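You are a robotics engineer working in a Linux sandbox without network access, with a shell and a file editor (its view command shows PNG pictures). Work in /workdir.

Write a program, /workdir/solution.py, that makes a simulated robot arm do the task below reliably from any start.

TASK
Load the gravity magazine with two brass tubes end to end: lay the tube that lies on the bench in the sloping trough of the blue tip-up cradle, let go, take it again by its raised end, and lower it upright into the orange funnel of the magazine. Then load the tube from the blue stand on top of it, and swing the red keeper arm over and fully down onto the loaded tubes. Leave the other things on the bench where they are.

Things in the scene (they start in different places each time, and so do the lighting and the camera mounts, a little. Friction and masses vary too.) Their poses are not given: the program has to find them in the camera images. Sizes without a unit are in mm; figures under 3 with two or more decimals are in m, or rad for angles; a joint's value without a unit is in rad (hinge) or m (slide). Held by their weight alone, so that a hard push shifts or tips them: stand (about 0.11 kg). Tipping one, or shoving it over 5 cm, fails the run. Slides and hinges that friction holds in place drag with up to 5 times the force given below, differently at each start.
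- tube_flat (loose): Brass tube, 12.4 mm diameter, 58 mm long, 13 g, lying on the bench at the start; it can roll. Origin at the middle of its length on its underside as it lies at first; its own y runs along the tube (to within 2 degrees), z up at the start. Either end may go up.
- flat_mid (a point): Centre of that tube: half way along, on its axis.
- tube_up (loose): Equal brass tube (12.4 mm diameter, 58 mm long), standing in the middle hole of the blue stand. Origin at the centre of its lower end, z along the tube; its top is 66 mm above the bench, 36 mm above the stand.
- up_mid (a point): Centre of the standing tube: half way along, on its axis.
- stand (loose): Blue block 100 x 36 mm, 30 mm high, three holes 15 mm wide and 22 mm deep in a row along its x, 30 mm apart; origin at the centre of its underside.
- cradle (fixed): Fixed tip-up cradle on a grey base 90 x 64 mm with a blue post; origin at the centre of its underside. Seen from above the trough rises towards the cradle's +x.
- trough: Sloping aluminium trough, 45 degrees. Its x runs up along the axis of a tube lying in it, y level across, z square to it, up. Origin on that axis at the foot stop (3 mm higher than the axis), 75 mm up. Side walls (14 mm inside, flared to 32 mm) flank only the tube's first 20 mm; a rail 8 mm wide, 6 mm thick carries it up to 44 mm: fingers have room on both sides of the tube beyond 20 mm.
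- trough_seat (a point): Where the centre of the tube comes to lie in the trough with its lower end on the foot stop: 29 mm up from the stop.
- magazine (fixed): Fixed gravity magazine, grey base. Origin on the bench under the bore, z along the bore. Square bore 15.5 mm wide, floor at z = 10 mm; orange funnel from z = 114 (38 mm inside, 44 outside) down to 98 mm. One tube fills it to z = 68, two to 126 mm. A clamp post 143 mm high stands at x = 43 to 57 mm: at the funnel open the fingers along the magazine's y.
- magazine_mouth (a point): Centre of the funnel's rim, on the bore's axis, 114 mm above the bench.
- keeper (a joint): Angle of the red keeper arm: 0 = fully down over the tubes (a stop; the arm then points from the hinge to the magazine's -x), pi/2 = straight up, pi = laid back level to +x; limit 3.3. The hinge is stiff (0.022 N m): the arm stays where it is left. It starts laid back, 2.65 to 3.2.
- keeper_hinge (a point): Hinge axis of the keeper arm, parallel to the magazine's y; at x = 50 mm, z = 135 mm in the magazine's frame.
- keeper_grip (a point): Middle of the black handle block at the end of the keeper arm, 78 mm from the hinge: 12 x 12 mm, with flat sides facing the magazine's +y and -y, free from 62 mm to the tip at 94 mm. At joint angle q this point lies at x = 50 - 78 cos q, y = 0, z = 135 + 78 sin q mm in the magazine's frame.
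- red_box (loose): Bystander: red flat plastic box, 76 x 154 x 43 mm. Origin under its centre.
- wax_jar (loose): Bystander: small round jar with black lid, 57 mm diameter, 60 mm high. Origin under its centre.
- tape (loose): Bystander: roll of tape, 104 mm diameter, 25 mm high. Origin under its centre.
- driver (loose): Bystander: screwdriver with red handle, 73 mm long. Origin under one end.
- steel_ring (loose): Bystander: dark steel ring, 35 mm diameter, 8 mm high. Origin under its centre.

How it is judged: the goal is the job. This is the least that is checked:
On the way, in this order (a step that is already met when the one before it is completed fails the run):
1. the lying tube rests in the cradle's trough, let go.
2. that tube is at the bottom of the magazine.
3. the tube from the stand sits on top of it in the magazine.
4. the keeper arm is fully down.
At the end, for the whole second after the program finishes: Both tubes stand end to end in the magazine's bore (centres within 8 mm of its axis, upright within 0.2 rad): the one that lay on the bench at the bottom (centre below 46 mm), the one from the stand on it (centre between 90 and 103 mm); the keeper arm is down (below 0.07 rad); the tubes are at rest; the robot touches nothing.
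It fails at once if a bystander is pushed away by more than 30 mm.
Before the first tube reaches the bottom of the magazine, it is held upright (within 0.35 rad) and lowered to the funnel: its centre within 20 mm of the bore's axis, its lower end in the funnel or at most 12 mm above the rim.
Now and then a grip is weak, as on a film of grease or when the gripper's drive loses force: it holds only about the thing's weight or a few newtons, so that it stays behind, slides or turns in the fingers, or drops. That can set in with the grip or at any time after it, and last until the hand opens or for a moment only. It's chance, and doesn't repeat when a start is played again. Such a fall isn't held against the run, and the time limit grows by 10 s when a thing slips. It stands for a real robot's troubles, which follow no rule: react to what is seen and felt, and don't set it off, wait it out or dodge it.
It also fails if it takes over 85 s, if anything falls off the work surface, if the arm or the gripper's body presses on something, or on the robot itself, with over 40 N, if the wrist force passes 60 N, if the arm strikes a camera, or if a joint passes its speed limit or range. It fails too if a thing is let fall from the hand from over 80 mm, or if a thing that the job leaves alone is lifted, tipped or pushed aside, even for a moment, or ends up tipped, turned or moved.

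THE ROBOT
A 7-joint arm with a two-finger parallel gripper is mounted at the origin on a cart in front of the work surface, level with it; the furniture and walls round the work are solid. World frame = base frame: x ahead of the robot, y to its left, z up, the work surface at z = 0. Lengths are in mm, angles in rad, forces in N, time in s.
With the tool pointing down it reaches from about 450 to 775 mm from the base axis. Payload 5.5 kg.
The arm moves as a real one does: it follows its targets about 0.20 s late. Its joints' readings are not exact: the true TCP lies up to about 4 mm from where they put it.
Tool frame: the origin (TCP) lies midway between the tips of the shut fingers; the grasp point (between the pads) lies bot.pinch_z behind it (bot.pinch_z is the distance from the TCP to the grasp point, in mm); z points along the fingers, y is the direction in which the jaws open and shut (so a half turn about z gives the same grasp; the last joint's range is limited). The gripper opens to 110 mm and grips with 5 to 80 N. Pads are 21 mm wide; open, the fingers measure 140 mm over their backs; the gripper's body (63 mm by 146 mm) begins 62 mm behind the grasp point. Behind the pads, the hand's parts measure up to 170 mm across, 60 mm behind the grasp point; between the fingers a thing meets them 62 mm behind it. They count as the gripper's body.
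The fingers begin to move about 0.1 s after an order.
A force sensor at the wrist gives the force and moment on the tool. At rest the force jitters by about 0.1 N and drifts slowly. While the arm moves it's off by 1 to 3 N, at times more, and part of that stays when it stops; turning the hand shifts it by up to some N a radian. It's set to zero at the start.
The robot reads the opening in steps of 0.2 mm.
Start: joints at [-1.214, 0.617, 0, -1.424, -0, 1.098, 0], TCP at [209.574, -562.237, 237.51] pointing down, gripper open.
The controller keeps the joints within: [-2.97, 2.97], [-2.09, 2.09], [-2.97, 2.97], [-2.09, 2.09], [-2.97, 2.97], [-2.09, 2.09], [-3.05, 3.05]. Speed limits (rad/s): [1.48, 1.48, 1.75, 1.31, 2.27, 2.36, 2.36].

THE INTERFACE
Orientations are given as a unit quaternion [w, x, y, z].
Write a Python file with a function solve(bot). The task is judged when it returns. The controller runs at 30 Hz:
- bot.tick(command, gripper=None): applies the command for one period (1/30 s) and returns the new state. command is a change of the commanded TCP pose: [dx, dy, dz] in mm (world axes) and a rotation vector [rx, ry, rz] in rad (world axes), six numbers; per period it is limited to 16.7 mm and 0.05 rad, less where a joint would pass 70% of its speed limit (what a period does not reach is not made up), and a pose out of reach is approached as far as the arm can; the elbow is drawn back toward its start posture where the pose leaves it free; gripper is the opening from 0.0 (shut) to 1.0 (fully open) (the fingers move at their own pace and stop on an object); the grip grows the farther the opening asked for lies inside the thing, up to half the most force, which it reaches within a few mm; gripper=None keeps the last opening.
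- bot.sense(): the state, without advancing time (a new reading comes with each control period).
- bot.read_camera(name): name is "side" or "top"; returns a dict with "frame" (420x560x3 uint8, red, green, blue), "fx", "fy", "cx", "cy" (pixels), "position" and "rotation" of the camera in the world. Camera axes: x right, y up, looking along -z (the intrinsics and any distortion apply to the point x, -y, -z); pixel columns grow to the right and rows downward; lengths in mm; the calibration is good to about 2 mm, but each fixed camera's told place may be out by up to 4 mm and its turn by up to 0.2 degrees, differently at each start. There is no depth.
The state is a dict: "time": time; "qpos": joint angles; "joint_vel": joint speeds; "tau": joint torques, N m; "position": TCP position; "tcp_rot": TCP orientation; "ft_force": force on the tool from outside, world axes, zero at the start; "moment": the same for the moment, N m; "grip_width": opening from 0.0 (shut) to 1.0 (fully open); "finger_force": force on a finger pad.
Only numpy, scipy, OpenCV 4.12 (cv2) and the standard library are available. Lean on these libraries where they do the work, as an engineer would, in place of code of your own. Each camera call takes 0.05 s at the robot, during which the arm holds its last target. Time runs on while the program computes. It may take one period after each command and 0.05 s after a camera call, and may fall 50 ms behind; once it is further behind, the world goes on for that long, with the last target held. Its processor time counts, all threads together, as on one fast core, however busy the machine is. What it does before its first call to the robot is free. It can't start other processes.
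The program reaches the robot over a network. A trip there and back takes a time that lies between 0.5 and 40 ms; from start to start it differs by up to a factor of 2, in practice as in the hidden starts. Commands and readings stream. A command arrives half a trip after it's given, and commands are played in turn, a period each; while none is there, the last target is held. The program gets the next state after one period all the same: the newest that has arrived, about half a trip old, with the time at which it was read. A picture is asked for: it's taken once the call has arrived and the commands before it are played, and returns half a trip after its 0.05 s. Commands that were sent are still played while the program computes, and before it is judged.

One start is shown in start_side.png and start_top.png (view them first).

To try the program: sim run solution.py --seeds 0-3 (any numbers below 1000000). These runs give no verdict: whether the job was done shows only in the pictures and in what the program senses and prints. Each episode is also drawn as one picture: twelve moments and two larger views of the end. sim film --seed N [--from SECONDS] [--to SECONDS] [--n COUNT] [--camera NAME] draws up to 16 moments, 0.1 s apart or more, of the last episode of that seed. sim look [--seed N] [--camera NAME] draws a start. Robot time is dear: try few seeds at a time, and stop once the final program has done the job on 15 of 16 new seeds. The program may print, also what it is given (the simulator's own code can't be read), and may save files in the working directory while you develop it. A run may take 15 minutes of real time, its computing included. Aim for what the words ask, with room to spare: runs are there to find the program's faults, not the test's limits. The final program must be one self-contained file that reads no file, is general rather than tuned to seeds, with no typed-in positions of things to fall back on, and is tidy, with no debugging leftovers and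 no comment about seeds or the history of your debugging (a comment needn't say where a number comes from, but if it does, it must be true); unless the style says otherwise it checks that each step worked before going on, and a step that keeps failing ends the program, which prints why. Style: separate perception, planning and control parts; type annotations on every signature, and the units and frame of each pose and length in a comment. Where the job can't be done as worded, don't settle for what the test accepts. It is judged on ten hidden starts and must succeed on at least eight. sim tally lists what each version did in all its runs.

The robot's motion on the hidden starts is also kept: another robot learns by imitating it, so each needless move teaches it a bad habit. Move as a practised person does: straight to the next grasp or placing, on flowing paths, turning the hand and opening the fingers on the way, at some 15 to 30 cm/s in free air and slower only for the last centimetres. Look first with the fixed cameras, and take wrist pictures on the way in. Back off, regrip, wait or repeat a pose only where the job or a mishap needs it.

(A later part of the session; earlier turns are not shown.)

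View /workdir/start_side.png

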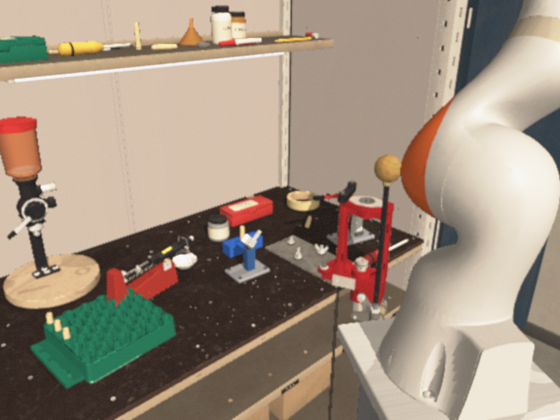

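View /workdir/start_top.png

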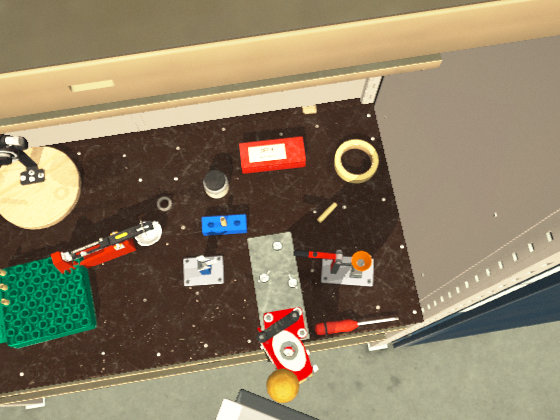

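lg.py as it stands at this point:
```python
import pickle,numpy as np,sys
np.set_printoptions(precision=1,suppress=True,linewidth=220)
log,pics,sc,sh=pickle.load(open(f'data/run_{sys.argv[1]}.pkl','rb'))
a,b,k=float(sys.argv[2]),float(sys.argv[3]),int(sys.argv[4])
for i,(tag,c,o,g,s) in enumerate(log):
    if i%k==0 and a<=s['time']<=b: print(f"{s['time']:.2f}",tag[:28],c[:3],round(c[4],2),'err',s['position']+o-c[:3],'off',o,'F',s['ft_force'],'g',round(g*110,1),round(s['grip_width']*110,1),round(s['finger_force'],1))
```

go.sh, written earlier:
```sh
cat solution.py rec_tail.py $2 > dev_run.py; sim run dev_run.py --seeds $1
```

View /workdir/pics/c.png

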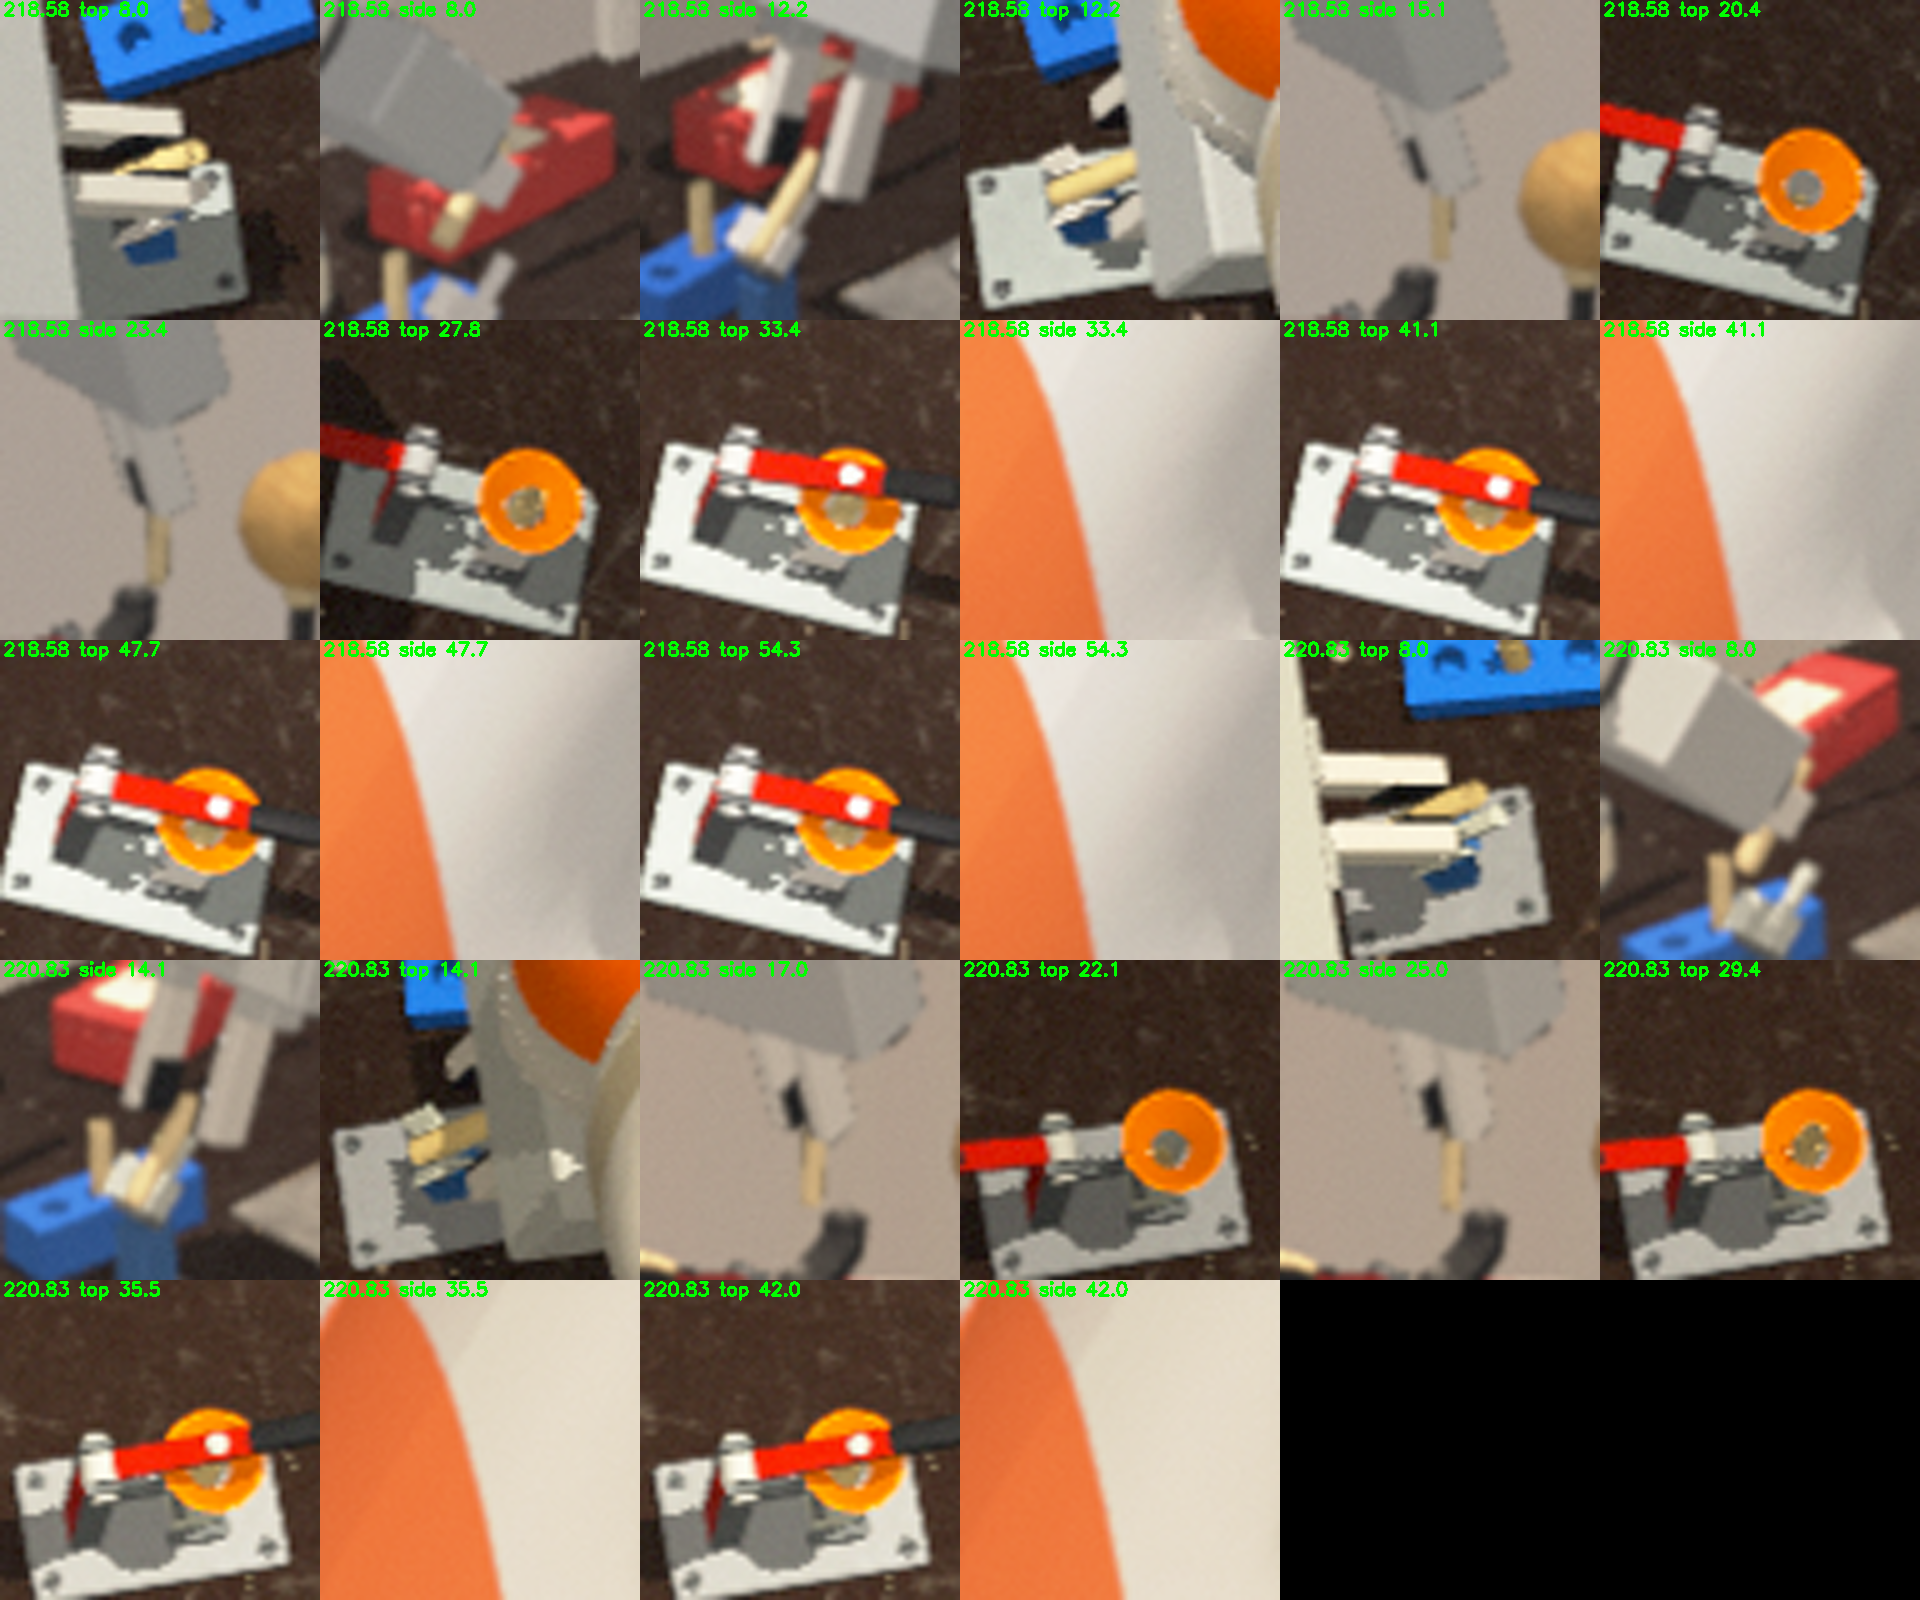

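```bash
cd /workdir; python3 lg.py 220.83 4.5 6.2 3; cat > t_grip.py <<'E'

def _run(self):
    arm=self.arm;pose=self.planner.handle_pose(self.scene.keeper_angle);arm.jaw_target=OPEN
    arm.move(self.way_to([(shifted(pose, 42 * UP), TRAVEL), (pose, NEAR)]));arm.settle();arm.close(12.4)
    j=rotation(arm.target).apply([[0,1.,0]])
    for g in (12.2,12.0,11.9,11.8,11.7,11.6,11.4,11.2,11.0,11.6,11.8):
        arm.jaw_target=g;F=[]
        for _ in range(12): arm.step(arm.target,arm.give_way(j),False);F.append(arm.state['finger_force'])
        print(g,round(arm.width,1),np.array(F),arm.force)
    arm.release()
Job.run=_run
E
sh go.sh 0 t_grip.py
```

```text
4.56 move<feel<take_from_bench [578.4  84.7   4.7] 0.0 err [-0.1  0.   2.4] off [0. 0. 0.] F [-1.1  0.  -0.2] g 34.0 34.0 0.0
4.66 move<feel<take_from_bench [578.4  84.7   4.1] 0.0 err [-0.   0.   1.6] off [0. 0. 0.] F [-1.2 -0.3 -0. ] g 34.0 34.0 0.0
4.76 move<feel<take_from_bench [578.4  84.7   3.4] 0.0 err [-0.   0.   1.4] off [0. 0. 0.] F [-1.2 -0.1  0.1] g 34.0 34.0 0.0
4.86 move<feel<take_from_bench [578.4  84.7   2.8] 0.0 err [-0.   0.   1.2] off [0. 0. 0.] F [-1.1  0.1  0.3] g 34.0 34.0 0.0
4.96 move<feel<take_from_bench [578.4  84.7   2.6] 0.0 err [-0.   0.   0.8] off [0. 0. 0.] F [-1.5 -0.4  0.1] g 34.0 34.0 0.0
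5.06 move<feel<take_from_bench [578.4  84.7   2.5] 0.0 err [-0.   0.   0.4] off [0. 0. 0.] F [-1.4 -0.1  0.3] g 34.0 34.0 0.0
5.16 feel<take_from_bench [578.4  84.7   2.5] 0.0 err [-0.  -0.   0.2] off [0. 0. 0.] F [-1.2 -0.1  0.3] g 34.0 34.0 0.0
5.26 close<grip_tube<take_from_be [578.4  84.7   2.5] 0.0 err [-0.  0.  0.] off [0. 0. 0.] F [-1.3  0.2  0.4] g 28.0 34.0 0.0
5.36 close<grip_tube<take_from_be [578.4  84.7   2.5] 0.0 err [-0.  0.  0.] off [0. 0. 0.] F [-1.3  0.1  0.5] g 19.0 31.7 0.0
5.46 close<grip_tube<take_from_be [578.4  84.7   2.5] 0.0 err [-0. -0. -0.] off [0. 0. 0.] F [-1.1  0.   0.4] g 13.9 23.9 0.1
5.56 close<grip_tube<take_from_be [578.4  84.7   2.5] 0.0 err [-0.  0. -0.] off [0. 0. 0.] F [-1.2  0.   0.5] g 11.2 16.4 0.0
5.66 close<grip_tube<take_from_be [578.4  84.7   2.5] 0.0 err [-0.  0. -0.] off [0. 0. 0.] F [-1.4  0.1  0.5] g 7.4 12.8 0.0
5.76 close<grip_tube<take_from_be [578.4  84.7   2.5] 0.0 err [-0.  0. -0.] off [0. 0. 0.] F [-1.3  0.1  0.2] g 6.0 11.4 40.0
5.86 move<carry<lay_in_trough [578.4  84.7   2.5] 0.0 err [-0.  0. -0.] off [0. 0. 0.] F [-1.2  0.   0.3] g 6.0 11.4 40.0
5.96 move<carry<lay_in_trough [578.4  84.7   3.5] 0.0 err [-0. -0. -1.] off [0. 0. 0.] F [-1.3  0.1  0.2] g 6.0 11.4 40.0
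6.06 move<carry<lay_in_trough [578.4  84.7   9.8] 0.0 err [-0.1 -0.  -6.8] off [0. 0. 0.] F [-1.  -0.2 -0.3] g 6.0 11.4 40.0
6.16 move<carry<lay_in_trough [578.4  84.7  22.6] 0.0 err [ -0.1  -0.  -16.3] off [0. 0. 0.] F [-1.2  0.2 -1.7] g 6.0 11.4 40.0
seed 0: ran (10.44 s)
  peaks (forces smoothed over 0.04 s; joint_speed as a share of its limit): {'wrist_N': 2.48, 'joint_speed': 0.55}
  printed:
    [4.9] 12.2 12.1 [0.   0.   0.   0.   0.   0.06 0.12 0.14 0.15 0.16 0.17 0.17] [ 0.18 -0.19  0.45]
    [5.3] 12.0 11.9 [0.17 0.18 0.18 0.18 0.47 0.53 0.56 0.57 0.58 0.59 0.59 0.6 ] [ 1.03 -0.41  0.25]
    [5.7] 11.9 11.9 [0.6  0.6  0.6  0.61 1.37 2.17 2.33 2.36 2.37 2.37 2.37 2.38] [ 1.52 -0.54  0.19]
    [6.1] 11.8 11.9 [2.38 2.38 2.39 2.39 5.22 5.5  5.53 5.53 5.53 5.54 5.54 5.54] [ 1.61 -0.72  0.2 ]
    [6.5] 11.7 11.9 [5.54 5.54 5.55 5.55 8.76 8.94 8.95 8.95 8.95 8.96 8.96 8.96] [ 1.76 -0.62  0.32]
    [6.9] 11.6 11.9 [ 8.96  8.96  8.96  8.96 12.3  12.46 12.47 12.47 12.47 12.47 12.47 12.47] [ 1.89 -0.87  0.25]
    [7.3] 11.4 11.9 [12.47 12.47 12.47 12.47 19.31 19.6  19.61 19.61 19.61 19.61 19.61 19.61] [ 2.07 -0.85  0.22]
    [7.7] 11.2 11.8 [19.61 19.61 19.61 19.61 26.49 26.77 26.78 26.78 26.78 26.78 26.78 26.78] [ 2.15 -0.92  0.41]
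    [8.1] 11.0 11.8 [26.78 26.78 26.78 26.78 33.66 33.94 33.95 33.95 33.95 33.95 33.95 33.95] [ 2.32 -0.9   0.45]
    [8.5] 11.6 11.9 [33.95 33.95 33.95 33.95 13.39 12.52 12.48 12.48 12.48 12.48 12.48 12.48] [ 2.   -1.    0.82]
    [8.9] 11.8 11.9 [12.48 12.48 12.48 12.48  6.04  5.66  5.63  5.63  5.63  5.63  5.63  5.63] [ 1.81 -1.06  0.81]
    [9.1] both tubes are loaded and the keeper is down
    /workdir/data/run_218.58.pkl
seed 0 drawn, picture: /workdir/pics/film_32_0.png
1 run
```

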